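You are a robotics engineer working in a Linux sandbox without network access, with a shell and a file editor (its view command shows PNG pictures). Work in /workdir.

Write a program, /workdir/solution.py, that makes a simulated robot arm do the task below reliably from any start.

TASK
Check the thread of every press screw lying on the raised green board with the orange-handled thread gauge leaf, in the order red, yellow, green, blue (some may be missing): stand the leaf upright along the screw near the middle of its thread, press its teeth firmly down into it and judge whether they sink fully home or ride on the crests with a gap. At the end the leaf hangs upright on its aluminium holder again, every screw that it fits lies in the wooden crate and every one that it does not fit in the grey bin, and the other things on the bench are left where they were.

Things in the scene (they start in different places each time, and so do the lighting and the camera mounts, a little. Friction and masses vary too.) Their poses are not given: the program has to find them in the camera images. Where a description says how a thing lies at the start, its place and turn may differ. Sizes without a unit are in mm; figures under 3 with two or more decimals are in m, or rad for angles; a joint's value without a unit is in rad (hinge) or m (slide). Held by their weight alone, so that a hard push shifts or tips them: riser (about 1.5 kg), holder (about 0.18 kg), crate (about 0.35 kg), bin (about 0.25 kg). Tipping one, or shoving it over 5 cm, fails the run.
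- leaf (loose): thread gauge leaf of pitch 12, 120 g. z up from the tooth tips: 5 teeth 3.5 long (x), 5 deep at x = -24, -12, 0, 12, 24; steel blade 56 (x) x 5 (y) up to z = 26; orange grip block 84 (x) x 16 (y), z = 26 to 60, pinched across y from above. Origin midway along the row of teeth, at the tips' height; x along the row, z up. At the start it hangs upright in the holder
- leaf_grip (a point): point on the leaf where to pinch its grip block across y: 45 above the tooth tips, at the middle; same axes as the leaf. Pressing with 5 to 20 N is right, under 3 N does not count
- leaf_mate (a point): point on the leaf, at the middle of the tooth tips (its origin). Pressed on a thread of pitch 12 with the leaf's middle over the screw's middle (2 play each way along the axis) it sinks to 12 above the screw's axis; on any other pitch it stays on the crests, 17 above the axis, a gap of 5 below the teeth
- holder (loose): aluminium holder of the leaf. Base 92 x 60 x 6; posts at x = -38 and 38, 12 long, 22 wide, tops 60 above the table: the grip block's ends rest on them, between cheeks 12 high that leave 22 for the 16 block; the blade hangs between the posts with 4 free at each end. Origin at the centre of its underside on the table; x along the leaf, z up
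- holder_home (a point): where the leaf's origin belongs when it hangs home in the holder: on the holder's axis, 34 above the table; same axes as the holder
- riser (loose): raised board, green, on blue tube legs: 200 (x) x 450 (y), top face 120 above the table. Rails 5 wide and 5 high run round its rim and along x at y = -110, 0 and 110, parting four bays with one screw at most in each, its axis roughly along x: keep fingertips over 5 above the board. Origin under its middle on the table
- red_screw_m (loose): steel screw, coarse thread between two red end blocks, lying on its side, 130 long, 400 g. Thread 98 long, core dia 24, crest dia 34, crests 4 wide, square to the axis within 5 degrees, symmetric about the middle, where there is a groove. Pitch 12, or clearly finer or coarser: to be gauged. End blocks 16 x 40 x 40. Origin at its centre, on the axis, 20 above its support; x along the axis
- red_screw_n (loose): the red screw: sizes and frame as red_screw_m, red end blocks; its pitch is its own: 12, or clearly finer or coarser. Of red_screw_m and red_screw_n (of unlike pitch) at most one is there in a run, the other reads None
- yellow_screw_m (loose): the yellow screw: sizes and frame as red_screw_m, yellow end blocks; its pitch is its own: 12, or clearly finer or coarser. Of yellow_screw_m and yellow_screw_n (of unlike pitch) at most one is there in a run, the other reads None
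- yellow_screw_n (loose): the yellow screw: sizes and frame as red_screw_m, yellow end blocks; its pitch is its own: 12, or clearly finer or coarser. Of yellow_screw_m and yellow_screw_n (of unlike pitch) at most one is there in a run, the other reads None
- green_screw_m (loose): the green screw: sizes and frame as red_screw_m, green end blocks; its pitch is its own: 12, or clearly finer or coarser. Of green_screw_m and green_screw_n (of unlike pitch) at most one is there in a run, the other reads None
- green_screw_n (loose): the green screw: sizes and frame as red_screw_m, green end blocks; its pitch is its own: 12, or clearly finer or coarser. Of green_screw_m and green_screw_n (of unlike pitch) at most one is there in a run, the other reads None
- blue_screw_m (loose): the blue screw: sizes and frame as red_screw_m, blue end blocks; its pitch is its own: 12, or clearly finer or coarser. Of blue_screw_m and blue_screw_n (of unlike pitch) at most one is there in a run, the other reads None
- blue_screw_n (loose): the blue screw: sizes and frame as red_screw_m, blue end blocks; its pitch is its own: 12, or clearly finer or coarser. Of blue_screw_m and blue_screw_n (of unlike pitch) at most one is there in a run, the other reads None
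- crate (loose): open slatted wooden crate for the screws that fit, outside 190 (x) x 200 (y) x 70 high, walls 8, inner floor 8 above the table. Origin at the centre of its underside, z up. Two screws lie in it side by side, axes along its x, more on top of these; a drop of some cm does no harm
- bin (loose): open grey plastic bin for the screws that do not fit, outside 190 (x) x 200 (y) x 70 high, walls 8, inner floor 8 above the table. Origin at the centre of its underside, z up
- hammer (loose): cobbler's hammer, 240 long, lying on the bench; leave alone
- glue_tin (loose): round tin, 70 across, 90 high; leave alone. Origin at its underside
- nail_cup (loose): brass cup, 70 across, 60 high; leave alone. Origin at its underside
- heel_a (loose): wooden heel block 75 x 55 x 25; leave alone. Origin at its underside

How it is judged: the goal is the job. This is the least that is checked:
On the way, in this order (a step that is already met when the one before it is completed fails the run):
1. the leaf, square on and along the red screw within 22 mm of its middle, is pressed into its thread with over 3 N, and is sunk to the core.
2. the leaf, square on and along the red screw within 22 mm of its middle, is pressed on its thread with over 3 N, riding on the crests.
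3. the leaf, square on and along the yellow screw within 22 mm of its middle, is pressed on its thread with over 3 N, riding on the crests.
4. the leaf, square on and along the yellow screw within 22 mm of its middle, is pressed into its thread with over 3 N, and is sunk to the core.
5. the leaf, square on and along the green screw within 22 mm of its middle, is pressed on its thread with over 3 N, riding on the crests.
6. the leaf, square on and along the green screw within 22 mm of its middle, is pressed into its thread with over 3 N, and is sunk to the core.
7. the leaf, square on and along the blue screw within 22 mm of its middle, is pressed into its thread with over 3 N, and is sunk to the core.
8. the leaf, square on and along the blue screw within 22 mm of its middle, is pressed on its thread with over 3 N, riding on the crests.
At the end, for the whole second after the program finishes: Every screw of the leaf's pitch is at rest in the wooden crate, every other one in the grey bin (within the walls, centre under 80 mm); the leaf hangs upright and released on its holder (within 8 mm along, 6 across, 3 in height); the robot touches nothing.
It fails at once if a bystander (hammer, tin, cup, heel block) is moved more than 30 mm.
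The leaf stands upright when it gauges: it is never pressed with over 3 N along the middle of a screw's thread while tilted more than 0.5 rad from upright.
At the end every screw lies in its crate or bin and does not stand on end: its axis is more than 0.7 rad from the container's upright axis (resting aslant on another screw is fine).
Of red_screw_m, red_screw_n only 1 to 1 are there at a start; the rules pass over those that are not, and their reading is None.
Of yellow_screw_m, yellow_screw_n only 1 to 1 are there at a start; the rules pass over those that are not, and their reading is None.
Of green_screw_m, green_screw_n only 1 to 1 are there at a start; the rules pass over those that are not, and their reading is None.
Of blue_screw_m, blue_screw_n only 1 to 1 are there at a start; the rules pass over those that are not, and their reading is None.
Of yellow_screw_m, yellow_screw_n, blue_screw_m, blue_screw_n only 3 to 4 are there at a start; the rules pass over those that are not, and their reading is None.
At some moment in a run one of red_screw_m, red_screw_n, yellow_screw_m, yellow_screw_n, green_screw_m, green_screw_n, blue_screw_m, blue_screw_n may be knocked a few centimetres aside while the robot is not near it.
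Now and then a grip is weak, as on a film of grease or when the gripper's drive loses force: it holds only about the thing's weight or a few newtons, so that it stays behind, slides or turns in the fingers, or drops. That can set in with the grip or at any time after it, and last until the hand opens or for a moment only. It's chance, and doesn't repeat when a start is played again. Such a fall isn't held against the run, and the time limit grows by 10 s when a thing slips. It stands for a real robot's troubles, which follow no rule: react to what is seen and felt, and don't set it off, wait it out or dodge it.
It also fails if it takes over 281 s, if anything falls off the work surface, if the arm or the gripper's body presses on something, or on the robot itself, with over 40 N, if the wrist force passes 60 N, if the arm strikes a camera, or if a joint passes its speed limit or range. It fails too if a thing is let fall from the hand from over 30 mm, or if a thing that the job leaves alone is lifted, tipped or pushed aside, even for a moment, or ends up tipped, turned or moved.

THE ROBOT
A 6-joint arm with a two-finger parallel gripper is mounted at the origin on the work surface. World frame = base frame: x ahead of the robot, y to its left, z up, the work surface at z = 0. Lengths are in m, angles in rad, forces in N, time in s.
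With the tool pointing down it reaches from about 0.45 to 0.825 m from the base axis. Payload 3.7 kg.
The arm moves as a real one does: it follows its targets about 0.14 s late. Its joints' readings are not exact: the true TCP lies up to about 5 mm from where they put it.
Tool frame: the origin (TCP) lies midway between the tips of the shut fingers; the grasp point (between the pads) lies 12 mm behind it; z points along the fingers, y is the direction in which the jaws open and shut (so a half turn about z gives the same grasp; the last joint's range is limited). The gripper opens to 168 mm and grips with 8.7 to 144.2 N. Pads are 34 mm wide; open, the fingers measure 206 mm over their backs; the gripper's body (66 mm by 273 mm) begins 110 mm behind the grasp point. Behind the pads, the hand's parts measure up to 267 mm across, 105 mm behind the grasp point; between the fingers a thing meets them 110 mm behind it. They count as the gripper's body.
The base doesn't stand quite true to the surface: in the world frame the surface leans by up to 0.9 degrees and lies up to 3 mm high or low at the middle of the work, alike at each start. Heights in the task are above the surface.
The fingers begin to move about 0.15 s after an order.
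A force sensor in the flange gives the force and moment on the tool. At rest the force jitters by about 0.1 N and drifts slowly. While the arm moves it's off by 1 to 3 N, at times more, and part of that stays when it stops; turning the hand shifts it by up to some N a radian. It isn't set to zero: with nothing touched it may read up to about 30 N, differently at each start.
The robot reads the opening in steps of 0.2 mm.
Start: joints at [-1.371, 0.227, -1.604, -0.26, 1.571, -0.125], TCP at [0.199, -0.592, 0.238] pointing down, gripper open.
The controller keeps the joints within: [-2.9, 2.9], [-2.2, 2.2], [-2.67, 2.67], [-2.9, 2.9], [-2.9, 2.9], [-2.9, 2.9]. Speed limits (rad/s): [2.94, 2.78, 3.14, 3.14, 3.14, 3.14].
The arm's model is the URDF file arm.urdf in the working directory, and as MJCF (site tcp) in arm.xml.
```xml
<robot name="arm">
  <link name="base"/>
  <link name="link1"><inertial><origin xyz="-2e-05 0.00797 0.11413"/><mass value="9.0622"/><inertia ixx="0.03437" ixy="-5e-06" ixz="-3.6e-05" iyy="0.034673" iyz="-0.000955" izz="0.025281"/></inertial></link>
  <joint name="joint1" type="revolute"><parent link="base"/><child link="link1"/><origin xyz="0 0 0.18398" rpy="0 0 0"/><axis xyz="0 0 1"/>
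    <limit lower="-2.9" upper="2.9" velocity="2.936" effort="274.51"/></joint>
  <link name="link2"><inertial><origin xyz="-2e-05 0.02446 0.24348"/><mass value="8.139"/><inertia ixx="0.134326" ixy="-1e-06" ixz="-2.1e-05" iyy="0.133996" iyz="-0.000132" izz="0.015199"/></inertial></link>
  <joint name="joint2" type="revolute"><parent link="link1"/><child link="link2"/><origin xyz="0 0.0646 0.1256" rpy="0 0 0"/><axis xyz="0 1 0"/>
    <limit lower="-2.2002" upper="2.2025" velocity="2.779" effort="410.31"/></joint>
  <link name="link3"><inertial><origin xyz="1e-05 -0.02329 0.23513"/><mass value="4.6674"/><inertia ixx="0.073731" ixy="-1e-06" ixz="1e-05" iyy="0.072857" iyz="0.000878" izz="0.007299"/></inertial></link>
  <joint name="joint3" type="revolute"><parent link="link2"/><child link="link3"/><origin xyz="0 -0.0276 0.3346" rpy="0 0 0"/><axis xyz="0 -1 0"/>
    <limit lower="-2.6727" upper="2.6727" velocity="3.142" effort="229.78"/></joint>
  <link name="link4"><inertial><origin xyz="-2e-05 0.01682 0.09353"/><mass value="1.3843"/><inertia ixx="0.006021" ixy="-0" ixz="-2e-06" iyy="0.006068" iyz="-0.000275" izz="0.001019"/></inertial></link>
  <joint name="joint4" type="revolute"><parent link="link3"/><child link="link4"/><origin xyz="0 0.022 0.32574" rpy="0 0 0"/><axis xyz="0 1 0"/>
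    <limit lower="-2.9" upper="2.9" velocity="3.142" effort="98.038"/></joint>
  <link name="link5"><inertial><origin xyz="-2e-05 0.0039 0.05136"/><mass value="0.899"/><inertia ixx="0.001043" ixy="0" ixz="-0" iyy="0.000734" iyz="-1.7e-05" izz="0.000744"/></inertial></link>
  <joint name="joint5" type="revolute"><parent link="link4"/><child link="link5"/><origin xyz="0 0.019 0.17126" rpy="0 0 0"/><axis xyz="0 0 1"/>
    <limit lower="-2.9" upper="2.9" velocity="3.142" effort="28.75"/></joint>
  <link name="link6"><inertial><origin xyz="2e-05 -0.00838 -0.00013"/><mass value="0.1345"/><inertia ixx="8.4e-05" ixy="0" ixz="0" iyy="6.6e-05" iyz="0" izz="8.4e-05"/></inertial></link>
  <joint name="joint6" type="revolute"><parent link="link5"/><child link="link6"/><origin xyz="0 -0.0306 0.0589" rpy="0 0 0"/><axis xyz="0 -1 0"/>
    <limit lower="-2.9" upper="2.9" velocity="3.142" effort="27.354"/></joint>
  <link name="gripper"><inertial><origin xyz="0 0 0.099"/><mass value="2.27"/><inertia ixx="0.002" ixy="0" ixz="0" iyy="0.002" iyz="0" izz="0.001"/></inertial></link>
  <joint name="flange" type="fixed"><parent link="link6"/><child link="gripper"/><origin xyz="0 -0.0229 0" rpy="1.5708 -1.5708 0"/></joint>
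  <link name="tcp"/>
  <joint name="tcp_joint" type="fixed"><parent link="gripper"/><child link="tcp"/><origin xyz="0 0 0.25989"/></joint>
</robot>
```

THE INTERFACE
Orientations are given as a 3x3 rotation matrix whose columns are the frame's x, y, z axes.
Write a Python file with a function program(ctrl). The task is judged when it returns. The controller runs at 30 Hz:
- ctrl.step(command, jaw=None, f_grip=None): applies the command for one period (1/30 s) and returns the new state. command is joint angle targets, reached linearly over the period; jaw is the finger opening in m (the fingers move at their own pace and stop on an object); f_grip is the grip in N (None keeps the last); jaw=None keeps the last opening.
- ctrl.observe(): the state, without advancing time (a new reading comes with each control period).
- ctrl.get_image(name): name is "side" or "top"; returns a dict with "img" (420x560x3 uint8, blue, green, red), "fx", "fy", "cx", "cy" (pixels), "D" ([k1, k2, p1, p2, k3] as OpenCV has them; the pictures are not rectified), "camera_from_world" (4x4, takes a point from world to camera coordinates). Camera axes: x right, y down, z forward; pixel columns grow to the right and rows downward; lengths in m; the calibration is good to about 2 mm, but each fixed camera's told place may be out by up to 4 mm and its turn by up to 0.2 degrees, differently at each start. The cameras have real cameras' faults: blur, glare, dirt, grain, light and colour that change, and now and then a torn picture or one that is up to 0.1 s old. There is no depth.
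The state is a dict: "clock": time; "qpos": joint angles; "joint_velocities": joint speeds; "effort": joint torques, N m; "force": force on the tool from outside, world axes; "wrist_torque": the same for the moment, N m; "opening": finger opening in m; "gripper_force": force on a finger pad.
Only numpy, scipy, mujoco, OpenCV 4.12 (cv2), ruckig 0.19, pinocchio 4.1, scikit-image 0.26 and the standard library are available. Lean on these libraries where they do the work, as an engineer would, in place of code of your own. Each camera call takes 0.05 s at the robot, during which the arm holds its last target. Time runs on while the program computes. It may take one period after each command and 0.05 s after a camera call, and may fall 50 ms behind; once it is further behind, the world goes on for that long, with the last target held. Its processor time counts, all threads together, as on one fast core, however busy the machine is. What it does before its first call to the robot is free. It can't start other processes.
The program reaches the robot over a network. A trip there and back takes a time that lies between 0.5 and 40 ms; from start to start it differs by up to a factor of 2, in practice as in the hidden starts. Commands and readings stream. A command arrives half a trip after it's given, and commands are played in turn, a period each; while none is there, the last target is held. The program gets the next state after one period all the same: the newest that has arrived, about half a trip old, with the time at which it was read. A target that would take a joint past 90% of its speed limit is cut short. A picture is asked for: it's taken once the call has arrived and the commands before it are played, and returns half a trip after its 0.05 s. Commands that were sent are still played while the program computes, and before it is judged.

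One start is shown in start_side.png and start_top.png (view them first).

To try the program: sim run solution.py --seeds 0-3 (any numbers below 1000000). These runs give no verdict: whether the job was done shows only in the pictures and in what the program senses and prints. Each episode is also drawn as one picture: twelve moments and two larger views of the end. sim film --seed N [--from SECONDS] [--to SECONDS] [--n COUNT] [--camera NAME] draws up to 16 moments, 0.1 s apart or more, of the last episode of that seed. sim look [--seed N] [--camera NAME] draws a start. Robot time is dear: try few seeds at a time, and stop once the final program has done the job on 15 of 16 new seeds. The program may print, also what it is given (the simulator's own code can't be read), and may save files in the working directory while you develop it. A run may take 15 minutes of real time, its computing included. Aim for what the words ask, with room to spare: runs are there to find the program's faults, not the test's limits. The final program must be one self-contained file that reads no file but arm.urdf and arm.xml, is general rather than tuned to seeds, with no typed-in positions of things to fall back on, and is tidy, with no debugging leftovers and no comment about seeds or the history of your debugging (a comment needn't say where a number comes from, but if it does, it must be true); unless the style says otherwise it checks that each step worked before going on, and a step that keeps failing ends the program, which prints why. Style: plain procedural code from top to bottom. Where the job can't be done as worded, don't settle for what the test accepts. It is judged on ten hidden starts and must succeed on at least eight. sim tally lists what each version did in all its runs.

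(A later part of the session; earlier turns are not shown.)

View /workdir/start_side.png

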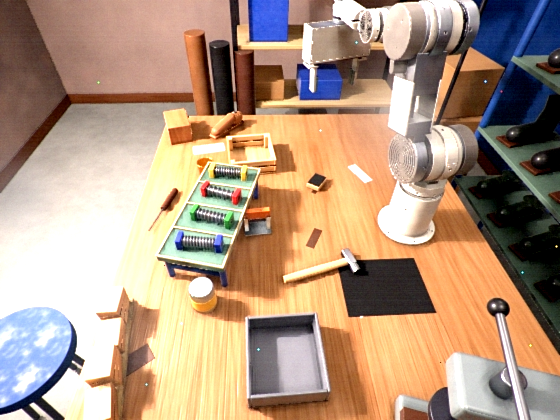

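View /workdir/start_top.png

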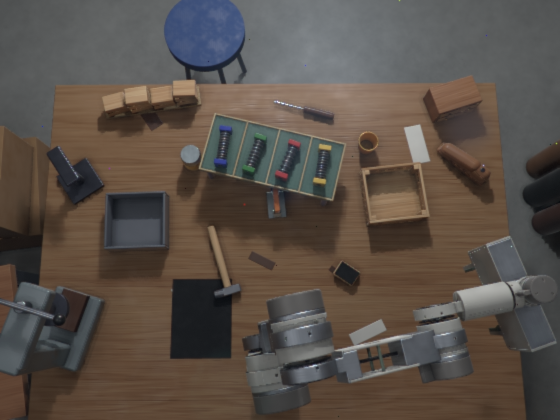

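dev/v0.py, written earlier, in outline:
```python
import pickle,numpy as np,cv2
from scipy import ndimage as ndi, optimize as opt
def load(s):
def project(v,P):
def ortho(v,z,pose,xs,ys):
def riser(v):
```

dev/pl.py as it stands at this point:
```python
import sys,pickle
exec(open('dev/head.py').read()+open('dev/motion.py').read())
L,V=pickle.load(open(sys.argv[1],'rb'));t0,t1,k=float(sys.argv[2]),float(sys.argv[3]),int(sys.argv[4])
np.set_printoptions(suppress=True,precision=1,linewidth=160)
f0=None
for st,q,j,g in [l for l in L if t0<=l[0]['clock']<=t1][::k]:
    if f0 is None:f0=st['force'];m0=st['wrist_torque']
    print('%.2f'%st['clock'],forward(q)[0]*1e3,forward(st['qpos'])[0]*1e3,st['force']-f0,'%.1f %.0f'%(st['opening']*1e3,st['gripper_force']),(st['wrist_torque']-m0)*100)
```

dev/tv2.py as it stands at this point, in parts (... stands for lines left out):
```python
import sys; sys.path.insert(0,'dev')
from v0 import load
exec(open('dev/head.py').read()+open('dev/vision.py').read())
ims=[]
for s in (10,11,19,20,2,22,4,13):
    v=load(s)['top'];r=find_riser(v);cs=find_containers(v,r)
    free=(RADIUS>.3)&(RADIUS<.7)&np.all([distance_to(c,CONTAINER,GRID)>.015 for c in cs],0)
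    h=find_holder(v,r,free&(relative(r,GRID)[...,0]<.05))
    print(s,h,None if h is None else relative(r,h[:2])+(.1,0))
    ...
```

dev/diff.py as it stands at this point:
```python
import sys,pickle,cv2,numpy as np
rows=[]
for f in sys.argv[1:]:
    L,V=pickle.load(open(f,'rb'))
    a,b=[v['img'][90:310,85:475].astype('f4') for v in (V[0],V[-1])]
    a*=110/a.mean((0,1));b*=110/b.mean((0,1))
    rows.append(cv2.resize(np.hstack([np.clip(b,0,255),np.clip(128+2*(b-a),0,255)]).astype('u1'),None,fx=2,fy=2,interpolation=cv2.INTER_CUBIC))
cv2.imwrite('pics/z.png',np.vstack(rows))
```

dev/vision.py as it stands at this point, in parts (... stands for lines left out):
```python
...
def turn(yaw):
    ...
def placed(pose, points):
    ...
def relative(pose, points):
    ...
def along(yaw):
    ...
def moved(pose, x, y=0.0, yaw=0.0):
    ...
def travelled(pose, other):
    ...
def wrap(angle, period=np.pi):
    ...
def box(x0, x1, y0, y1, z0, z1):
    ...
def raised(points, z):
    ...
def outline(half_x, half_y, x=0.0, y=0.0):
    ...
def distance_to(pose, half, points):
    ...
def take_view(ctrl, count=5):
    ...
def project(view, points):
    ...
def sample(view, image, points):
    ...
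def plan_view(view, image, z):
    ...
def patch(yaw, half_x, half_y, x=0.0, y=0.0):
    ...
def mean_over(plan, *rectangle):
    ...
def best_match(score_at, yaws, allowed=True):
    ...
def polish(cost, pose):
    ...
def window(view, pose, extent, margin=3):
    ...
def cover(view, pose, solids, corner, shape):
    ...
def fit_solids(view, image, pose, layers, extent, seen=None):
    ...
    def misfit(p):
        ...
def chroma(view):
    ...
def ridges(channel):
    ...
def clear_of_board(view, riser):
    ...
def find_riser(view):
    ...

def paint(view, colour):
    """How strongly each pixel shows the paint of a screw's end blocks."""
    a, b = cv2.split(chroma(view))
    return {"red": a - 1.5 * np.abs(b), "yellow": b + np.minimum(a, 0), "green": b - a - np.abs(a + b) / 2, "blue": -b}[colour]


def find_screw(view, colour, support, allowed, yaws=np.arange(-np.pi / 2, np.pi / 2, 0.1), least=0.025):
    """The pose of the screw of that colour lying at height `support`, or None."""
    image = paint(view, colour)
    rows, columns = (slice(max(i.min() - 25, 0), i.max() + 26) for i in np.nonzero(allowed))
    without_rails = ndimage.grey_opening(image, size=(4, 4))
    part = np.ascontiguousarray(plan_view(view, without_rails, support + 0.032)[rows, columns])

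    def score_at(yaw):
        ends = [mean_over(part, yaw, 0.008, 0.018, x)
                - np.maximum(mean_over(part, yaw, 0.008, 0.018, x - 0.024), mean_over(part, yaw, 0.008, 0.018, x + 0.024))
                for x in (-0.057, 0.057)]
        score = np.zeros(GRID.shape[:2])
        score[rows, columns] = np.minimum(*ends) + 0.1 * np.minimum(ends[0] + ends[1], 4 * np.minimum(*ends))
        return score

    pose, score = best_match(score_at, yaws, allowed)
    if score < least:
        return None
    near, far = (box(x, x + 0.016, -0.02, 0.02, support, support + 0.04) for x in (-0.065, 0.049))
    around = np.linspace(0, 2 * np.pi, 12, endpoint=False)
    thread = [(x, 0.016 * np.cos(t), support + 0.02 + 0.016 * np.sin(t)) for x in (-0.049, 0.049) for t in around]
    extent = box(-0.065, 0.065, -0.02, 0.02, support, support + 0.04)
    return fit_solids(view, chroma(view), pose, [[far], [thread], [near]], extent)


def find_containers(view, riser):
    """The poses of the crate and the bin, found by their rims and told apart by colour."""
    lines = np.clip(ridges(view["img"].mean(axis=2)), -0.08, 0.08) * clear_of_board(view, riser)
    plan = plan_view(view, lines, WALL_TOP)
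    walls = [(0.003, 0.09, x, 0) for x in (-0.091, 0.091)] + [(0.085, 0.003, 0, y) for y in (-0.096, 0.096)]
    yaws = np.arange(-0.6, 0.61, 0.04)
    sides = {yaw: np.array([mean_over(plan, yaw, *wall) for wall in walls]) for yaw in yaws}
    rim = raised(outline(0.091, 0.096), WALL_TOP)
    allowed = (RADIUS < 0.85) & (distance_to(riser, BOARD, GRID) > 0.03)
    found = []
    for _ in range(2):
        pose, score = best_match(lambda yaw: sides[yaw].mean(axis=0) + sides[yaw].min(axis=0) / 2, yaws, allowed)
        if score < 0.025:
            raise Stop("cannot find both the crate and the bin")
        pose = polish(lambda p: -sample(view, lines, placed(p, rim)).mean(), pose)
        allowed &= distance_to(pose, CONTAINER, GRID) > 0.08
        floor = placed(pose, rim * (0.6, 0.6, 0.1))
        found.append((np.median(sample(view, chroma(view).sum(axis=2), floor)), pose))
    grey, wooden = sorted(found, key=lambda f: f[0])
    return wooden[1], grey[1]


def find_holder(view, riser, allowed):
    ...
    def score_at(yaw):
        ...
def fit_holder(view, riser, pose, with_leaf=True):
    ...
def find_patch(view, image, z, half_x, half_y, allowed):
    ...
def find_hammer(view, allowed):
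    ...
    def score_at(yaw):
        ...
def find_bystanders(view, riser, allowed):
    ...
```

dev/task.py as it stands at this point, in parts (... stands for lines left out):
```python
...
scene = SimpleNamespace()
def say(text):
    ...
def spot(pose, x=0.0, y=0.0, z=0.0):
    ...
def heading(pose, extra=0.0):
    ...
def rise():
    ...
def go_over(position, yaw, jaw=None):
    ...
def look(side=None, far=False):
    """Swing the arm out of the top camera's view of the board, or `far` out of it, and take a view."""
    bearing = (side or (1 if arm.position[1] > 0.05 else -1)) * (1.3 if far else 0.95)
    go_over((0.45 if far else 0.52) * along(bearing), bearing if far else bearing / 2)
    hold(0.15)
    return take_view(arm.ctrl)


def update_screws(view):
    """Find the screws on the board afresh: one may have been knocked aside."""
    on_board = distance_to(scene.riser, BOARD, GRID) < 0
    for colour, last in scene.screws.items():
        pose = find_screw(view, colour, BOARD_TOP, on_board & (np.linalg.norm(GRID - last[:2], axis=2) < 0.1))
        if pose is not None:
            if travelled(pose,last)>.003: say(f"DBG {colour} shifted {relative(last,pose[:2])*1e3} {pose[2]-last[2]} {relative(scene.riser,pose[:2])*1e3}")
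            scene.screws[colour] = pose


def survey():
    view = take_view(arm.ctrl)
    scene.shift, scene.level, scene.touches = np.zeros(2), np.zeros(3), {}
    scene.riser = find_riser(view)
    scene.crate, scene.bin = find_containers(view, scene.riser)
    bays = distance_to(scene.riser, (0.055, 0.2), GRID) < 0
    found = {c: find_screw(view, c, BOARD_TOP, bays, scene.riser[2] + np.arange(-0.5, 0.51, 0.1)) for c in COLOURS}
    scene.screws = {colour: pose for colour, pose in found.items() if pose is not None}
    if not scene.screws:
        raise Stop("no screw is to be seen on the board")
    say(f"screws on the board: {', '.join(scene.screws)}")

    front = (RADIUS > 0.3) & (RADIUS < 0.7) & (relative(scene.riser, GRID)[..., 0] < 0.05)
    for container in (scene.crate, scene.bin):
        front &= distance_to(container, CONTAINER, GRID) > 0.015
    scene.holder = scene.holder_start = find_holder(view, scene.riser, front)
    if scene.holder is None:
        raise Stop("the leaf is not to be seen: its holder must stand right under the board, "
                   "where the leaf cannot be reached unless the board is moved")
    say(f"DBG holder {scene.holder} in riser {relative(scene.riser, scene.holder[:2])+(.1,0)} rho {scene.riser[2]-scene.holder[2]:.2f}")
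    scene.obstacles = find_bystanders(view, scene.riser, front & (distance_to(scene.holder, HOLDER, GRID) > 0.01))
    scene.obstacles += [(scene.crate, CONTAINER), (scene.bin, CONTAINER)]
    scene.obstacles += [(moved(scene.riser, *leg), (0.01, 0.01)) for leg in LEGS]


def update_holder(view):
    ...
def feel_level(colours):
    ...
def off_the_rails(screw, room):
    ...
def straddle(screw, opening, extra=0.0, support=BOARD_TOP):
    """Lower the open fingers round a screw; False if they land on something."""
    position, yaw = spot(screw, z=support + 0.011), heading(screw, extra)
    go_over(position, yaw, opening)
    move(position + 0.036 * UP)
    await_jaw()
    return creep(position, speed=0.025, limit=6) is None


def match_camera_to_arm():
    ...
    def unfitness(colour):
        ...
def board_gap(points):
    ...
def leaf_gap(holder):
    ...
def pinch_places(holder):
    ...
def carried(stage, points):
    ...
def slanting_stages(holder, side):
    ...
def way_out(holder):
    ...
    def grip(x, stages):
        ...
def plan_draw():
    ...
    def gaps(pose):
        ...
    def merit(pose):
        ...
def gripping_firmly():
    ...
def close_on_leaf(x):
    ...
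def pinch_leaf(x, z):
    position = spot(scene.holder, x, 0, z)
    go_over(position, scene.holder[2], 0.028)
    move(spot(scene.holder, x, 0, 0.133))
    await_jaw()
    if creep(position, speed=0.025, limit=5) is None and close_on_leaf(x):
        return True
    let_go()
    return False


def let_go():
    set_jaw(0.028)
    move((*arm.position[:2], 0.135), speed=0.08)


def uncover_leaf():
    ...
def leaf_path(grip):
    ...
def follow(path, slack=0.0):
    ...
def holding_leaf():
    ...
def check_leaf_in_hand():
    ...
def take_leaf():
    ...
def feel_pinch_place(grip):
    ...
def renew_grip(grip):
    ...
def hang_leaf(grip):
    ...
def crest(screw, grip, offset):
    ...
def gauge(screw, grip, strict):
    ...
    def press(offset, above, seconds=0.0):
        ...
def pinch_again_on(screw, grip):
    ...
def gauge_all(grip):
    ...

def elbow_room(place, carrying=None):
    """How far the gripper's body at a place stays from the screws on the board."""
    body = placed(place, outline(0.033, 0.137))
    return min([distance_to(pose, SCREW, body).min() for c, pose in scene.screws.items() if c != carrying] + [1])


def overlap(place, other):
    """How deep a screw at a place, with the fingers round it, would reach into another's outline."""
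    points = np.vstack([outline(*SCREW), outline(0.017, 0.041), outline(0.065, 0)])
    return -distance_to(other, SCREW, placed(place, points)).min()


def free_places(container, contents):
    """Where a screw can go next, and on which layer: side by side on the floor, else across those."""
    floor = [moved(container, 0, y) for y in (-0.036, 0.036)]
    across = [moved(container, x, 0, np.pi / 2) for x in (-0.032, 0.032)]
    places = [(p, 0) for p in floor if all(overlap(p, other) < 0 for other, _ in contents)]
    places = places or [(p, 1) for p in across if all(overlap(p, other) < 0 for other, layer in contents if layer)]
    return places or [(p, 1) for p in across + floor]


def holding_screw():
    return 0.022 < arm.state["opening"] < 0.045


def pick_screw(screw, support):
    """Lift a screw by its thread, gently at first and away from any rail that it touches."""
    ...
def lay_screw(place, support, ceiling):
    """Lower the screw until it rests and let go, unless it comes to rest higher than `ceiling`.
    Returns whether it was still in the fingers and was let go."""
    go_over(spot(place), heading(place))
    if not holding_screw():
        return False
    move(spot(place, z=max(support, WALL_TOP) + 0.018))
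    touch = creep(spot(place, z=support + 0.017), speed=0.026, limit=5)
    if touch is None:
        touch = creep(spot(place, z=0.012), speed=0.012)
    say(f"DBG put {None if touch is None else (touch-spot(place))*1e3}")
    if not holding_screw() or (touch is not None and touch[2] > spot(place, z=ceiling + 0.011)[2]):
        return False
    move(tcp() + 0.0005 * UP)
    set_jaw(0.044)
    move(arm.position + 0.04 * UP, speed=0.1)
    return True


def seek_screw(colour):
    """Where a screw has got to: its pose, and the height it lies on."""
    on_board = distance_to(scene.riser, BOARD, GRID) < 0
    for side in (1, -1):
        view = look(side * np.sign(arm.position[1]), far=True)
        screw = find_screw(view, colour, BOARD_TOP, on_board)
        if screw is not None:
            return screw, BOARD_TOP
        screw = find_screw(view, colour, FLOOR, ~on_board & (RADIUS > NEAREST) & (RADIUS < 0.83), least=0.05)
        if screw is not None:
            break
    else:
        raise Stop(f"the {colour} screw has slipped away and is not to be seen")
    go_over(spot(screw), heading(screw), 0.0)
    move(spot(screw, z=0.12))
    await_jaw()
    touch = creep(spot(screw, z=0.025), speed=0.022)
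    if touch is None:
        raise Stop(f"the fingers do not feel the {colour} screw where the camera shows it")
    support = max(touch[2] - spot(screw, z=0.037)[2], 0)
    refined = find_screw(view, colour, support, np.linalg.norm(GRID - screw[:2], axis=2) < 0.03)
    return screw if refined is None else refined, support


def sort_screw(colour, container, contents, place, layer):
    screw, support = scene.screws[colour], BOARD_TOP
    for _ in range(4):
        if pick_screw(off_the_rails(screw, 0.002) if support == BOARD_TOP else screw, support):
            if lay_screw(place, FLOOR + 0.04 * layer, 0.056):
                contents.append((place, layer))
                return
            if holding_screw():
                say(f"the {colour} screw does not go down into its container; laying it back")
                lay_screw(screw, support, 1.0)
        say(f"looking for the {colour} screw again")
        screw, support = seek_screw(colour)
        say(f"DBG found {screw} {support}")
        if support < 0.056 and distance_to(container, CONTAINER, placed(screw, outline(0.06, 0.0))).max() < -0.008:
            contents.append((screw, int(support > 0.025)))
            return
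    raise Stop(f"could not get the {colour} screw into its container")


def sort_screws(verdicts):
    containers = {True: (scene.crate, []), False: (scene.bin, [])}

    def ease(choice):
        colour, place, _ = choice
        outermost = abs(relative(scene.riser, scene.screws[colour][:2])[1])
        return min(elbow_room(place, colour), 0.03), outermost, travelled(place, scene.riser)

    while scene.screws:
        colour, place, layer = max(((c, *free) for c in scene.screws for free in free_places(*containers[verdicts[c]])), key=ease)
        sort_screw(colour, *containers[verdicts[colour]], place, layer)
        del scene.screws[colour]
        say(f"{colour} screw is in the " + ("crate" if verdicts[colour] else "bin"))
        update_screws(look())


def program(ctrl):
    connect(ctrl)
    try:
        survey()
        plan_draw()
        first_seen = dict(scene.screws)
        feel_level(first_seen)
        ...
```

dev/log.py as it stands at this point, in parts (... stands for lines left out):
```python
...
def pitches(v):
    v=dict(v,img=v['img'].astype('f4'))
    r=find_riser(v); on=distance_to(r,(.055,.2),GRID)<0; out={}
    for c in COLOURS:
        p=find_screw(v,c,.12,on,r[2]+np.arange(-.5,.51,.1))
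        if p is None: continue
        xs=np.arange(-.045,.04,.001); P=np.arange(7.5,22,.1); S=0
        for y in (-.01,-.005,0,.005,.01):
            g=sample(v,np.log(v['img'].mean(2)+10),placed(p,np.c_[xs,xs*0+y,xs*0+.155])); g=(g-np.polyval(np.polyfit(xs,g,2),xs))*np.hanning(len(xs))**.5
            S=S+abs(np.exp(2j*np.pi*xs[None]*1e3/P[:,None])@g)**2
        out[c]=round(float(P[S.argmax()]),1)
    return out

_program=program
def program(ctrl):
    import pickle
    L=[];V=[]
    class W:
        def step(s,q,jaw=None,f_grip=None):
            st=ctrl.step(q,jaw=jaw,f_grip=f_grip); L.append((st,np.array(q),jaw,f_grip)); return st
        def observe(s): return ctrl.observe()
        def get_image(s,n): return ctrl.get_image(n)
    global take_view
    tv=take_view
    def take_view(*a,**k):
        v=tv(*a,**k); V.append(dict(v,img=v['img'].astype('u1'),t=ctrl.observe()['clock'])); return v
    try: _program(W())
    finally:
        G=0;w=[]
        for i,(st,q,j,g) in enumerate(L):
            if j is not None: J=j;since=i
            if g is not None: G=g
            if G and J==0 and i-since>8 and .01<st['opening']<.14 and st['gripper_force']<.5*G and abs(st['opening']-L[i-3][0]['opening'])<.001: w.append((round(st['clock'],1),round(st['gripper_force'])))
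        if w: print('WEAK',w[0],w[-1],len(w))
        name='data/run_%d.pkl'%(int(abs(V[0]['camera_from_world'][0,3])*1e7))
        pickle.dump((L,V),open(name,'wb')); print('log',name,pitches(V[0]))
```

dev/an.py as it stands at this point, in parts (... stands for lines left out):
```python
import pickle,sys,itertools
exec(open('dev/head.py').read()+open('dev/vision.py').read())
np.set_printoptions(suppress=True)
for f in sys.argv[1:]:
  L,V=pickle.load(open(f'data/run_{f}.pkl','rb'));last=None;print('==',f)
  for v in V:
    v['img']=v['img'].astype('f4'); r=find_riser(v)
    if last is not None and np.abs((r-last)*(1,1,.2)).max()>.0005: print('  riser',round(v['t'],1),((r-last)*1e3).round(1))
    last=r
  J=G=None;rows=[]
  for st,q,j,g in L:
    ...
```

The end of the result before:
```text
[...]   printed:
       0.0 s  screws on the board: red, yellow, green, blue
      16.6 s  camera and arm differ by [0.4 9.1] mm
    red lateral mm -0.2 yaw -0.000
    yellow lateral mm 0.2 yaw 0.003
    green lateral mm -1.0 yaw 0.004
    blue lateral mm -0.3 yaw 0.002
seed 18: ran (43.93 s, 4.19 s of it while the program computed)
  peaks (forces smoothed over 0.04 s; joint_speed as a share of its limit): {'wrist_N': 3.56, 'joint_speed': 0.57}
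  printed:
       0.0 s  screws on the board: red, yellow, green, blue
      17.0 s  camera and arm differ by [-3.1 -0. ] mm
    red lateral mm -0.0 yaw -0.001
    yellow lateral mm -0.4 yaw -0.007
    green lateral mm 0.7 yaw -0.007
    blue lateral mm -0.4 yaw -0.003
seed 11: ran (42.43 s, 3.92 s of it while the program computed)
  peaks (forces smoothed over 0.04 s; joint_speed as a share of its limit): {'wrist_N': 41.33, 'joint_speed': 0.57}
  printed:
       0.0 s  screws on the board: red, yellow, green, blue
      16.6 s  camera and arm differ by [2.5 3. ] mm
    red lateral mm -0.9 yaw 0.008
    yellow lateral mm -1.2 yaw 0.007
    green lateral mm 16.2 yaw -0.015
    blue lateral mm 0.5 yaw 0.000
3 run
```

```bash
cd /workdir; cat > dev/fault.py <<'E'

_hold=hold; F=dict(n=0,t=0,done=set(),left=0)
_lay=lay_screw
def lay_screw(place,support,ceiling):
    F['n']+=1; F['from']=arm.position.copy(); F['to']=spot(place); F['arm']=DROPS.get(F['n'])
    return _lay(place,support,ceiling)
_gauge=gauge
def gauge(screw,grip,strict):
    F['t']+=1
    if F['t'] in SLIDES:
        p=crest(screw,grip,0.0); go_over(p,heading(screw)); move(p+.02*UP); creep(p+SLIDES[F['t']]*UP); set_jaw(.02); move(arm.position+.005*along(arm.yaw)); close_on_leaf(grip.x); print('FAULT leaf')
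    return _gauge(screw,grip,strict)
def hold(seconds=DT,jaw=None):
    if F.get('arm') and np.linalg.norm((arm.position-F['from'])[:2])>F['arm']*np.linalg.norm((F['to']-F['from'])[:2]):
        F['arm']=None; F['left']=12; jaw=.045; print('FAULT drop',arm.position)
    elif F['left']:
        F['left']-=1
        if not F['left']: jaw=0.0
    _hold(seconds,jaw)
E
(cat dev/{head,vision,motion,task}.py; echo "DROPS={1:.02,3:.5};SLIDES={}"; cat dev/{fault,log}.py) > dev/y.py; sim run dev/y.py --seeds 8,12 | grep -v "DBG load\|DBG {\|teeth"
(cat dev/{head,vision,motion,task}.py; echo "DROPS={2:.9};SLIDES={2:.008}"; cat dev/{fault,log}.py) > dev/y.py; sim run dev/y.py --seeds 4 | grep -v "DBG load"; sim tally | tail -3
```

```text
seed 8: stopped at 125.02 s: the arm or the gripper's body pressed on something with over 40 N (gripper body/arm wrist3 on sole_press_c2) (125.02 s, 6.91 s of it while the program computed)
  peaks (forces smoothed over 0.04 s; joint_speed as a share of its limit): {'wrist_N': 38.48, 'joint_speed': 0.57}
  printed:
       0.0 s  screws on the board: red, green, blue
       0.0 s  DBG holder [0.473 0.03  0.003] in riser [-0.058 -0.024] rho -0.06
      13.3 s  DBG level [-6.487 -7.26   0.617]
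      27.2 s  DBG blue shifted [ 4.519 30.516] -0.045727080165726935 [ -8.913 -24.334]
      41.9 s  DBG red shifted [ 2.992 -4.33 ] 0.004824975725798791 [-7.19  48.997]
      41.9 s  camera and arm differ by [-2.6  4.6] mm
      47.0 s  DBG level [-6.446 -7.213  0.585]
      56.9 s  leaf taken DBG x 0.0 (array([0.038, 0.   , 0.09 ]), 0.0, 0.0)
     111.3 s  DBG seat [ 2.166 -0.214  0.478]
     115.3 s  leaf hung on its holder
    FAULT drop [0.626 0.225 0.24 ]
     124.2 s  looking for the green screw again
    WEAK (52.7, 18) (53.2, 18) 17
    log data/run_125304.pkl {'red': 15.9, 'green': 12.0, 'blue': 9.0}
seed 12: stopped at 129.10 s: the arm or the gripper's body pressed on something with over 40 N (gripper body/arm wrist3 on sole_press_c2) (129.1 s, 6.86 s of it while the program computed)
  peaks (forces smoothed over 0.04 s; joint_speed as a share of its limit): {'wrist_N': 73.4, 'joint_speed': 0.58}
  printed:
       0.0 s  screws on the board: red, yellow, green
       0.0 s  DBG holder [0.421 0.13  0.066] in riser [-0.175  0.099] rho -0.14
      13.2 s  DBG level [-6.508 -6.751  0.582]
      27.1 s  DBG red shifted [31.092 10.268] -0.021908949990612603 [ 31.18  175.482]
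      42.0 s  camera and arm differ by [-1.9  0.8] mm
      47.9 s  DBG level [-6.445 -6.838  0.53 ]
      57.3 s  leaf taken DBG x 0.0 (array([0.038, 0.   , 0.09 ]), 0.0, 0.0)
     113.9 s  DBG seat [ 1.201  0.184 -0.325]
     117.5 s  leaf hung on its holder
    FAULT drop [0.72  0.194 0.24 ]
     128.3 s  looking for the red screw again
    WEAK (123.3, 13) (124.7, 13) 43
    log data/run_182923.pkl {'red': 16.0, 'yellow': 9.0, 'green': 16.1}
seed 8 drawn, picture: /workdir/pics/film_57_8.png
seed 12 drawn, picture: /workdir/pics/film_57_12.png
2 run
seed 4: stopped at 200.74 s: the force at the wrist passed 60 N (200.74 s, 9.83 s of it while the program computed)
  peaks (forces smoothed over 0.04 s; joint_speed as a share of its limit): {'wrist_N': 73.0, 'joint_speed': 0.58}
  printed:
       0.0 s  screws on the board: red, green, blue
       0.0 s  DBG holder [ 0.465 -0.012 -0.096] in riser [0.001 0.066] rho 0.01
      12.7 s  DBG level [-6.574 -6.683  0.609]
      26.9 s  DBG green shifted [-2.005 -5.528] -0.004202795342529778 [-5.294 51.712]
      26.9 s  camera and arm differ by [2.6 5.3] mm
      26.9 s  DBG level [-6.574 -6.683  0.609]
      40.7 s  holder drawn out by 41 mm DBG [ 0.423 -0.008 -0.097] goal [ 0.423 -0.008 -0.096] gap -0.0013
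      56.1 s  leaf taken aslant DBG x 0.0 (array([0.04 , 0.   , 0.062]), 0, 0.18800000000000006)
      71.3 s  DBG {0.0: -0.73, 4.8: -0.84, -4.8: -0.91, 2.4: -0.88, -2.4: -0.85} [-0.068]
      73.2 s  red: the teeth ride on the crests
    FAULT leaf
      85.1 s  the leaf has shifted in the fingers; gripping it afresh
      99.6 s  DBG pinch place -0.00027077105760493623 wanted 0.0
     112.6 s  DBG {0.0: -5.25, 4.8: -0.33} [-0.025 -0.004]
     114.8 s  green: the teeth sink home
     126.2 s  DBG {0.0: -5.28, 4.8: -0.39} [-0.011 -0.017]
     128.2 s  blue: the teeth sink home
     144.0 s  DBG seat [ 0.481 -0.167  0.044]
     148.0 s  leaf hung on its holder
     162.0 s  DBG put [ 0.558 -0.701 18.365]
     163.0 s  blue screw is in the crate
    FAULT drop [0.556 0.265 0.24 ]
     178.0 s  DBG put None
     178.0 s  looking for the red screw again
     180.6 s  DBG found [ 0.495 -0.036 -0.67 ] 0.12
     186.2 s  looking for the red screw again
     198.6 s  DBG found [ 0.523  0.411 -0.401] 0.006334025214367961
    log data/run_235134.pkl {'red': 16.2, 'green': 12.0, 'blue': 12.1}
seed 4 drawn, picture: /workdir/pics/film_58_4.png
1 run
version 17, dev/y.py: 2 runs, on seeds 8,12; peak wrist force 73 N, highest fall 77 mm, largest shift of a thing to be left alone 4 mm
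version 18, dev/y.py: 1 runs, on seeds 4; peak wrist force 73 N, highest fall 167 mm, largest shift of a thing to be left alone 0 mm
The program as it stands hasn't run.
```

View /workdir/pics/film_58_4.png

```bash
cd /workdir; python dev/pl.py data/run_235134.pkl 198 201 3; python - <<'E'
import sys; sys.path.insert(0,'dev')
from v0 import load
exec(open('dev/head.py').read()+open('dev/vision.py').read())
np.set_printoptions(suppress=True,precision=2)
C=[]
for s in range(24):
    v=load(s)['top'];C+=[c[:2] for c in find_containers(v,find_riser(v))]
C=np.array(C);print(C[np.argsort(C[:,1])].tolist() and np.round(C[np.argsort(C[:,1])],2).tolist())
V=load(7);ims=[]
for c,k in(('top',2),('side',2)):
    v=V[c];im=cv2.resize((255*(np.clip(v['img'],0,255)/255)**.7).astype('u1'),None,fx=k,fy=k,interpolation=cv2.INTER_CUBIC)
    for x in np.arange(.1,.9,.1):
        for y in (-.7,-.6,-.5,.4,.5,.6,.7):
            u=(project(v,np.array([x,y,0]))*k).astype(int);cv2.circle(im,tuple(map(int,u)),2,(0,255,0),-1)
            cv2.putText(im,'%d,%d'%(round(x*10),round(y*10)),tuple(map(int,u)),0,.33,(0,255,255))
    ims.append(im)
cv2.imwrite('pics/z.png',np.vstack(ims))
E
```

View /workdir/pics/z.png

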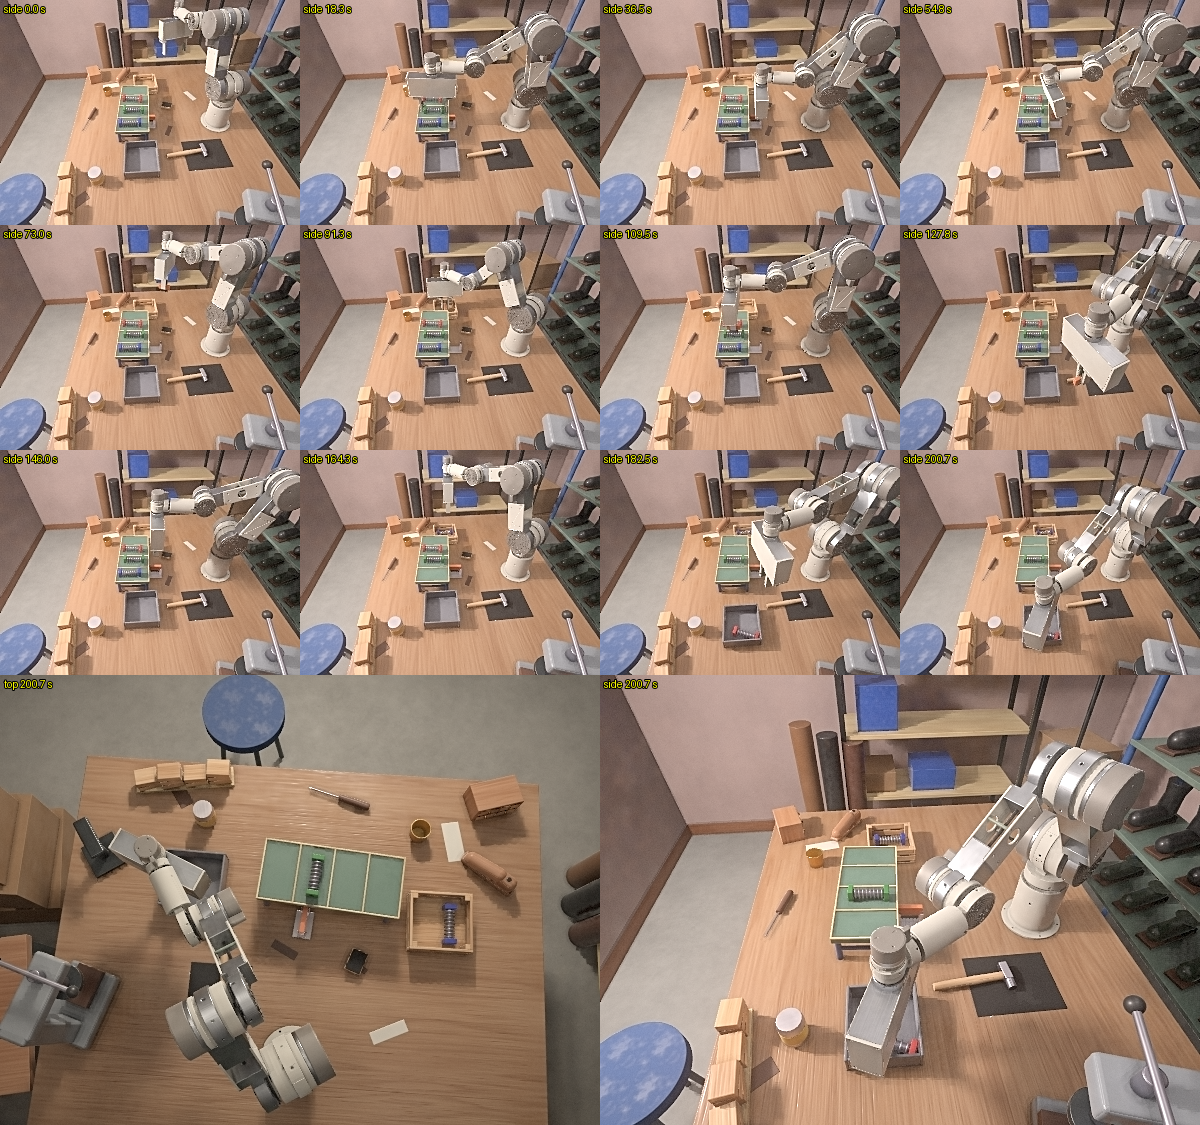

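```text
198.03 [524.7 416.   44.2] [524.7 416.   46.9] [0. 0. 0.] 0.4 0 [0. 0. 0.]
198.12 [524.7 416.   42. ] [524.7 416.   44.8] [-0.7 -0.1  0.2] 0.4 0 [ 0.5  1.3 -0.3]
198.22 [524.7 416.   39.8] [524.7 416.   42.6] [-0.3 -0.5  0.1] 0.4 0 [-0.5 -0.1  0.5]
198.32 [524.7 416.   37.6] [524.7 416.   40.4] [ 0.2 -0.6  0.1] 0.4 0 [-1.4 -0.7  0.4]
198.43 [524.7 416.   35.5] [524.7 416.   38.2] [-1.  -0.9  3.6] 0.4 2 [-8.2 19.4 -0.6]
198.53 [524.7 416.   36.9] [525.6 416.4  37.7] [-4.6 -3.5 19.4] 0.4 10 [-103.3  137.4   -2.7]
198.62 [524.7 416.   36.9] [525.6 416.4  37.7] [-4.5 -3.5 18.3] 0.4 10 [-100.7  132.    -1.2]
198.87 [524.7 416.   39. ] [525.6 416.5  37.8] [-4.3 -3.9 16.5] 0.4 9 [-99.8 131.9  -1. ]
198.97 [524.7 416.   51. ] [524.8 416.   38.3] [1.7 0.5 1.8] 0.4 1 [ 20.7 -40.3   0.8]
199.07 [524.7 416.   76. ] [521.8 414.1  43.5] [-1.7 -2.1 -4.4] 0.4 0 [-2.4  3.8  0.3]
199.17 [524.7 416.  111.6] [521.4 413.8  63.8] [-1.6 -1.6 -3.2] 0.4 0 [ 2.2 -0.9  0.4]
199.27 [524.7 416.  152. ] [522.6 414.6  97.7] [-1.2 -0.6 -3.2] 0.4 0 [ 1.3 -3.8  0.7]
199.37 [524.7 416.  190. ] [524.2 415.6 139.3] [-1.   1.3  1.1] 0.4 0 [ 3.  -3.4 -0.3]
199.47 [524.7 416.  219. ] [525.5 416.4 180.3] [-0.3  0.7  1.5] 0.4 0 [ 1.2 -0.7 -0. ]
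199.57 [524.7 416.  235.3] [526.1 416.8 213.1] [-1.5 -0.2  1.6] 0.4 0 [-0.7  0.9 -0.3]
199.67 [524.7 416.  239.9] [526.2 416.8 232.9] [-0.5 -0.8  1.9] 0.4 0 [-2.  -0.2 -0.3]
199.77 [524.7 416.  240. ] [525.6 416.5 239.6] [ 0.2 -0.1  1.7] 0.4 0 [-0.2  0.3 -0.4]
199.87 [525.2 416.5 240. ] [524.5 415.8 239.1] [-0.4  0.  -0.5] 1.1 0 [-0.8  4.9 -0.4]
199.97 [525.2 416.6 239.3] [524.6 415.9 238.5] [-0.3 -0.1 -0.9] 12.5 0 [ 0.9 -0.3 -0.2]
200.07 [525.2 416.6 230.9] [524.9 416.2 238.2] [-0.7 -0.4 -0. ] 27.6 0 [-2.3  5.2 -0.4]
200.17 [525.2 416.6 209.6] [526.5 417.2 234. ] [ 0.2 -0.7  3. ] 42.8 0 [ 0.3 -1.4  0.3]
200.27 [525.2 416.6 176.5] [527.  417.6 217.3] [ 0.2 -1.3  2.5] 47.3 0 [-2.2  0.6  0.7]
200.37 [525.2 416.6 137.2] [527.2 417.7 188. ] [ 0.8 -0.4  2.4] 47.9 0 [-0.7  1.9 -0.9]
200.47 [525.2 416.6  99.2] [526.9 417.5 150.1] [ 0.6 -1.3  0.2] 47.9 0 [-0.9 -0.4 -0.1]
200.57 [525.2 416.6  69.5] [525.8 416.8 110.2] [ 0.1  1.2 -0.8] 47.9 0 [ 1.1  0.9 -1. ]
200.67 [525.2 416.6  52.7] [524.2 415.8  75.9] [ 0.3 -0.4 -2. ] 47.9 0 [ 1.2 -1.4 -0.5]
[[0.52, -0.5], [0.41, -0.48], [0.43, -0.46], [0.54, -0.45], [0.45, -0.45], [0.48, -0.44], [0.37, -0.43], [0.54, -0.43], [0.39, -0.41], [0.44, -0.4], [0.47, -0.4], [0.6, -0.4], [0.5, -0.39], [0.37, -0.38], [0.38, -0.38], [0.59, -0.37], [0.37, -0.36], [0.38, -0.35], [0.61, -0.31], [0.38, -0.31], [0.54, -0.31], [0.55, -0.3], [0.6, -0.3], [0.41, -0.28], [0.53, 0.26], [0.39, 0.33], [0.46, 0.33], [0.38, 0.35], [0.58, 0.35], [0.44, 0.36], [0.57, 0.37], [0.48, 0.37], [0.52, 0.4], [0.59, 0.4], [0.54, 0.4], [0.55, 0.43], [0.5, 0.43], [0.56, 0.44], [0.42, 0.44], [0.49, 0.44], [0.42, 0.45], [0.49, 0.45], [0.39, 0.45], [0.36, 0.45], [0.53, 0.45], [0.41, 0.46], [0.47, 0.49], [0.41, 0.51]]
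```

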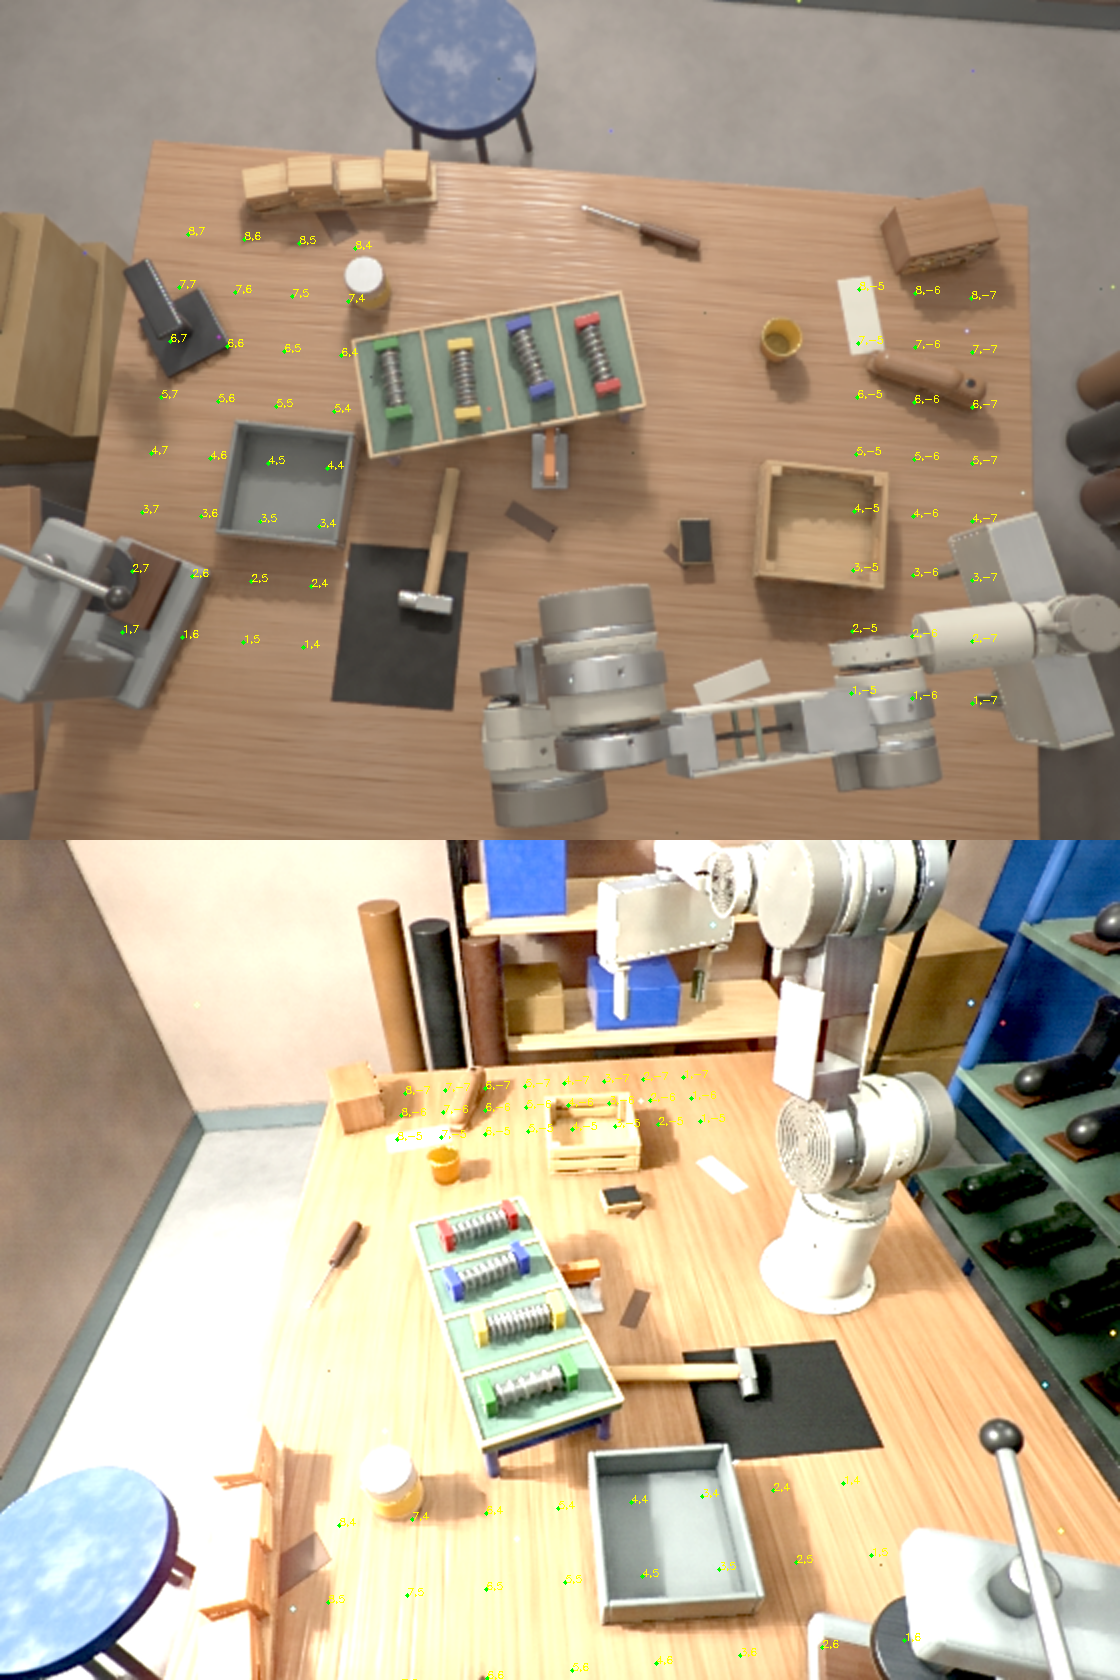

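```bash
cd /workdir; python - <<'E'
s=open('dev/vision.py').read()
s=s.replace(", least=0.025):","):").replace('''    if score < least:
        return None
''','''    if score < 0.025:
        return None, score
''').replace("[near]], extent)","[near]], extent), score").replace('''"""The pose of the screw of that colour lying at height `support`, or None."""''','''"""The pose (or None) of the screw of that colour lying at height `support`, and how clearly it shows."""''')
open('dev/vision.py','w').write(s)
s=open('dev/task.py').read()
a=s.index('def look');b=s.index('def update_screws')
s=s[:a]+'''def look(bearing=None):
    """Swing the arm aside, out of the top camera's view of the board, and take a view."""
    if bearing is None:
        bearing = ASIDE_LEFT if arm.position[1] > 0.05 else ASIDE_RIGHT
    go_over(0.52 * along(bearing), min(bearing + 0.5, 0.1))
    hold(0.15)
    return take_view(arm.ctrl)


'''+s[b:]
s=s.replace("        pose = find_screw(view, colour, BOARD_TOP, on_board & (np.linalg.norm(GRID - last[:2], axis=2) < 0.1))\n        if pose is not None:","        pose, score = find_screw(view, colour, BOARD_TOP, on_board & (np.linalg.norm(GRID - last[:2], axis=2) < 0.1))\n        if pose is not None and score > 0.3 * scene.clarity[colour]:")
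s=s.replace("for colour, pose in found.items() if pose is not None}\n","for colour, (pose, _) in found.items() if pose is not None}\n    scene.clarity = {colour: score for colour, (_, score) in found.items()}\n")
s=s.replace("    move(position + 0.036 * UP)\n","    move(position + 0.036 * UP if support == BOARD_TOP else spot(screw, z=OVER_RAILS))\n").replace("spot(scene.holder, x, 0, 0.133)","spot(scene.holder, x, 0, OVER_RAILS)").replace("move((*arm.position[:2], 0.135), speed=0.08)","move((*arm.position[:2], OVER_RAILS), speed=0.08)")
a=s.index('def free_places');b=s.index('def holding_screw')
s=s[:a]+'''def free_places(container):
    """The best places left for a screw, each with its layer: side by side on the floor, then across those."""
    places = [moved(container.pose, 0, y) for y in (-0.036, 0.036)]
    places += [moved(container.pose, x, 0, np.pi / 2) for x in (-0.032, 0.032)]
    ranked = []
    for k, place in enumerate(places):
        below = [layer for other, layer in container.screws if overlap(place, other) > 0]
        refused = sum(travelled(place, other) < 0.001 for other in container.refused)
        ranked.append(((refused, max(below, default=-1) + 1, -len(below), k // 2), place))
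    best = min(rank for rank, _ in ranked)
    return [(place, min(best[1], 1)) for rank, place in ranked if rank == best]


'''+s[b:]
a=s.index('def seek_screw');b=s.index('def program')
s=s[:a]+'''def seek_screw(colour):
    """Where a screw has got to: its pose, and the height it lies on."""
    on_board = distance_to(scene.riser, BOARD, GRID) < -0.015
    elsewhere = (distance_to(scene.riser, BOARD, GRID) > 0) & (RADIUS > NEAREST) & (RADIUS < 0.83)
    for bearing in (ASIDE_LEFT if arm.position[1] > 0.05 else ASIDE_RIGHT, FAR_RIGHT, ASIDE_LEFT):
        view = look(bearing)
        screw, score = find_screw(view, colour, BOARD_TOP, on_board)
        if screw is not None and score > 0.5 * scene.clarity[colour]:
            return screw, BOARD_TOP
        screw, score = find_screw(view, colour, FLOOR, elsewhere)
        say(f"DBG seek {screw} {score} of {scene.clarity[colour]}")
        if screw is not None and score > 0.3 * scene.clarity[colour]:
            break
    else:
        raise Stop(f"the {colour} screw has slipped away and is not to be seen")
    go_over(spot(screw), heading(screw), 0.0)
    move(spot(screw, z=OVER_RAILS))
    await_jaw()
    touch = creep(spot(screw, z=0.025), speed=0.024)
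    if touch is None:
        raise Stop(f"the fingers do not feel the {colour} screw where the camera shows it")
    support = max(touch[2] - spot(screw, z=0.037)[2], 0)
    move(touch + 0.01 * UP, speed=0.04)
    refined, _ = find_screw(view, colour, support, np.linalg.norm(GRID - screw[:2], axis=2) < 0.03)
    return screw if refined is None else refined, support


def sort_screw(colour, container):
    screw, support = scene.screws[colour], BOARD_TOP
    for _ in range(4):
        place, layer = max(free_places(container), key=lambda free: ease(colour, free[0]))
        if pick_screw(screw, support):
            if lay_screw(place, FLOOR + 0.04 * layer, HIGHEST_REST):
                container.screws.append((place, layer))
                return
            if holding_screw():
                say(f"something is in the way of the {colour} screw; laying it back on the board")
                container.refused.append(place)
                lay_screw(off_the_rails(scene.screws[colour], 0.005), BOARD_TOP, np.inf)
        say(f"the {colour} screw is not in the fingers; looking for it")
        screw, support = seek_screw(colour)
        say(f"DBG found {screw} {support}")
        if support < HIGHEST_REST and distance_to(container.pose, CONTAINER, screw[:2]) < -0.022:
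            container.screws.append((screw, int(support > 0.025)))
            return
    raise Stop(f"could not get the {colour} screw into the {container.name}")


def sort_screws(verdicts):
    crate = SimpleNamespace(name="crate", pose=scene.crate, screws=[], refused=[])
    grey_bin = SimpleNamespace(name="bin", pose=scene.bin, screws=[], refused=[])
    goal = {colour: crate if fits else grey_bin for colour, fits in verdicts.items()}
    while scene.screws:
        colour = max(scene.screws, key=lambda c: max(ease(c, place) for place, _ in free_places(goal[c])))
        sort_screw(colour, goal[colour])
        del scene.screws[colour]
        say(f"the {colour} screw is in the {goal[colour].name}")
        update_screws(look())


'''+s[b:]
s=s.replace('''def overlap(place''','''def ease(colour, place):
    """Outer screws and far places go first, which keeps the gripper's body off the screws still on the board."""
    outermost = abs(relative(scene.riser, scene.screws[colour][:2])[1])
    return min(elbow_room(place, colour), 0.03), outermost, travelled(place, scene.riser)


def overlap(place''')
s=s.replace("    move(spot(place, z=max(support, WALL_TOP) + 0.018))\n","""    by_board = board_gap(placed(place, outline(0.065, 0.041))) < 0.005
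    move(spot(place, z=max(support, BOARD_TOP if by_board else WALL_TOP) + 0.022))
""")
s=s.replace("    if touch is None:\n        touch = creep(spot(place, z=0.012)","    if touch is None and holding_screw():\n        touch = creep(spot(place, z=0.012)")
open('dev/task.py','w').write(s)
s=open('dev/head.py').read().rstrip()+'''
ASIDE_LEFT, ASIDE_RIGHT, FAR_RIGHT = 0.85, -0.95, -1.3
OVER_RAILS = 0.134
HIGHEST_REST = 0.056

'''
open('dev/head.py','w').write(s)
s=open('dev/log.py').read().replace("p=find_screw(v,c,.12,on,r[2]+np.arange(-.5,.51,.1))","p,_=find_screw(v,c,.12,on,r[2]+np.arange(-.5,.51,.1))")
open('dev/log.py','w').write(s)
E
python - <<'E'
import pickle,glob
exec(open('dev/head.py').read()+open('dev/vision.py').read())
np.set_printoptions(suppress=True,precision=2)
for f in ('85286','105229','23763','63812','126808','69987','177530'):
  L,V=pickle.load(open(f'data/run_{f}.pkl','rb'))
  for v in (V[0],V[-1]): v['img']=v['img'].astype('f4')
  r=find_riser(V[0]);cs=find_containers(V[0],r);on=distance_to(r,BOARD,GRID)<-.015;off=(distance_to(r,BOARD,GRID)>0)&(RADIUS>.396)&(RADIUS<.83)
  for c in COLOURS:
    s0=find_screw(V[0],c,.12,on)[1]
    if s0<.04: continue
    p,s=find_screw(V[-1],c,.008,off)
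    print(f,c,'clar %.2f'%s0,'false off %.2f false on %.2f'%(find_screw(V[0],c,.008,off)[1]/s0,find_screw(V[-1],c,.12,on)[1]/s0),'true %.2f'%(s/s0),p is not None and min(distance_to(k,CONTAINER,p[:2]) for k in cs)<0)
E
```

```text
85286 red clar 0.32 false off 0.20 false on 0.11 true 1.01 True
85286 yellow clar 0.11 false off 0.38 false on 0.42 true 0.60 True
85286 green clar 0.24 false off 0.37 false on 0.09 true 1.25 True
85286 blue clar 0.25 false off 0.16 false on 0.02 true 0.83 True
105229 red clar 0.24 false off 0.13 false on 0.05 true 1.17 True
105229 yellow clar 0.14 false off 0.10 false on 0.15 true 0.59 True
105229 green clar 0.17 false off 0.40 false on 0.09 true 1.92 True
105229 blue clar 0.14 false off 0.18 false on 0.03 true 1.37 True
23763 red clar 0.16 false off 0.23 false on 0.09 true 0.13 False
23763 yellow clar 0.10 false off 0.27 false on 0.30 true 0.88 True
23763 green clar 0.20 false off 0.30 false on 0.08 true 0.56 True
23763 blue clar 0.17 false off 0.13 false on 0.03 true 0.24 True
63812 red clar 0.31 false off 0.11 false on 0.07 true 0.25 True
63812 yellow clar 0.09 false off 0.13 false on 0.35 true 1.75 True
63812 green clar 0.19 false off 0.42 false on 0.11 true 0.26 False
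63812 blue clar 0.22 false off 0.08 false on 0.02 true 0.16 False
126808 red clar 0.32 false off 0.12 false on 0.04 true 0.06 False
126808 yellow clar 0.13 false off 0.24 false on 0.30 true 0.25 False
126808 green clar 0.21 false off 0.34 false on 0.10 true 0.80 True
126808 blue clar 0.24 false off 0.07 false on 0.03 true 0.17 True
69987 red clar 0.20 false off 0.16 false on 0.04 true 1.37 True
69987 yellow clar 0.11 false off 0.19 false on 0.26 true 0.76 True
69987 green clar 0.14 false off 0.27 false on 0.08 true 1.87 True
177530 red clar 0.29 false off 0.07 false on 0.07 true 0.08 False
177530 green clar 0.19 false off 0.51 false on 0.07 true 1.63 True
177530 blue clar 0.16 false off 0.13 false on 0.09 true 1.41 True
```

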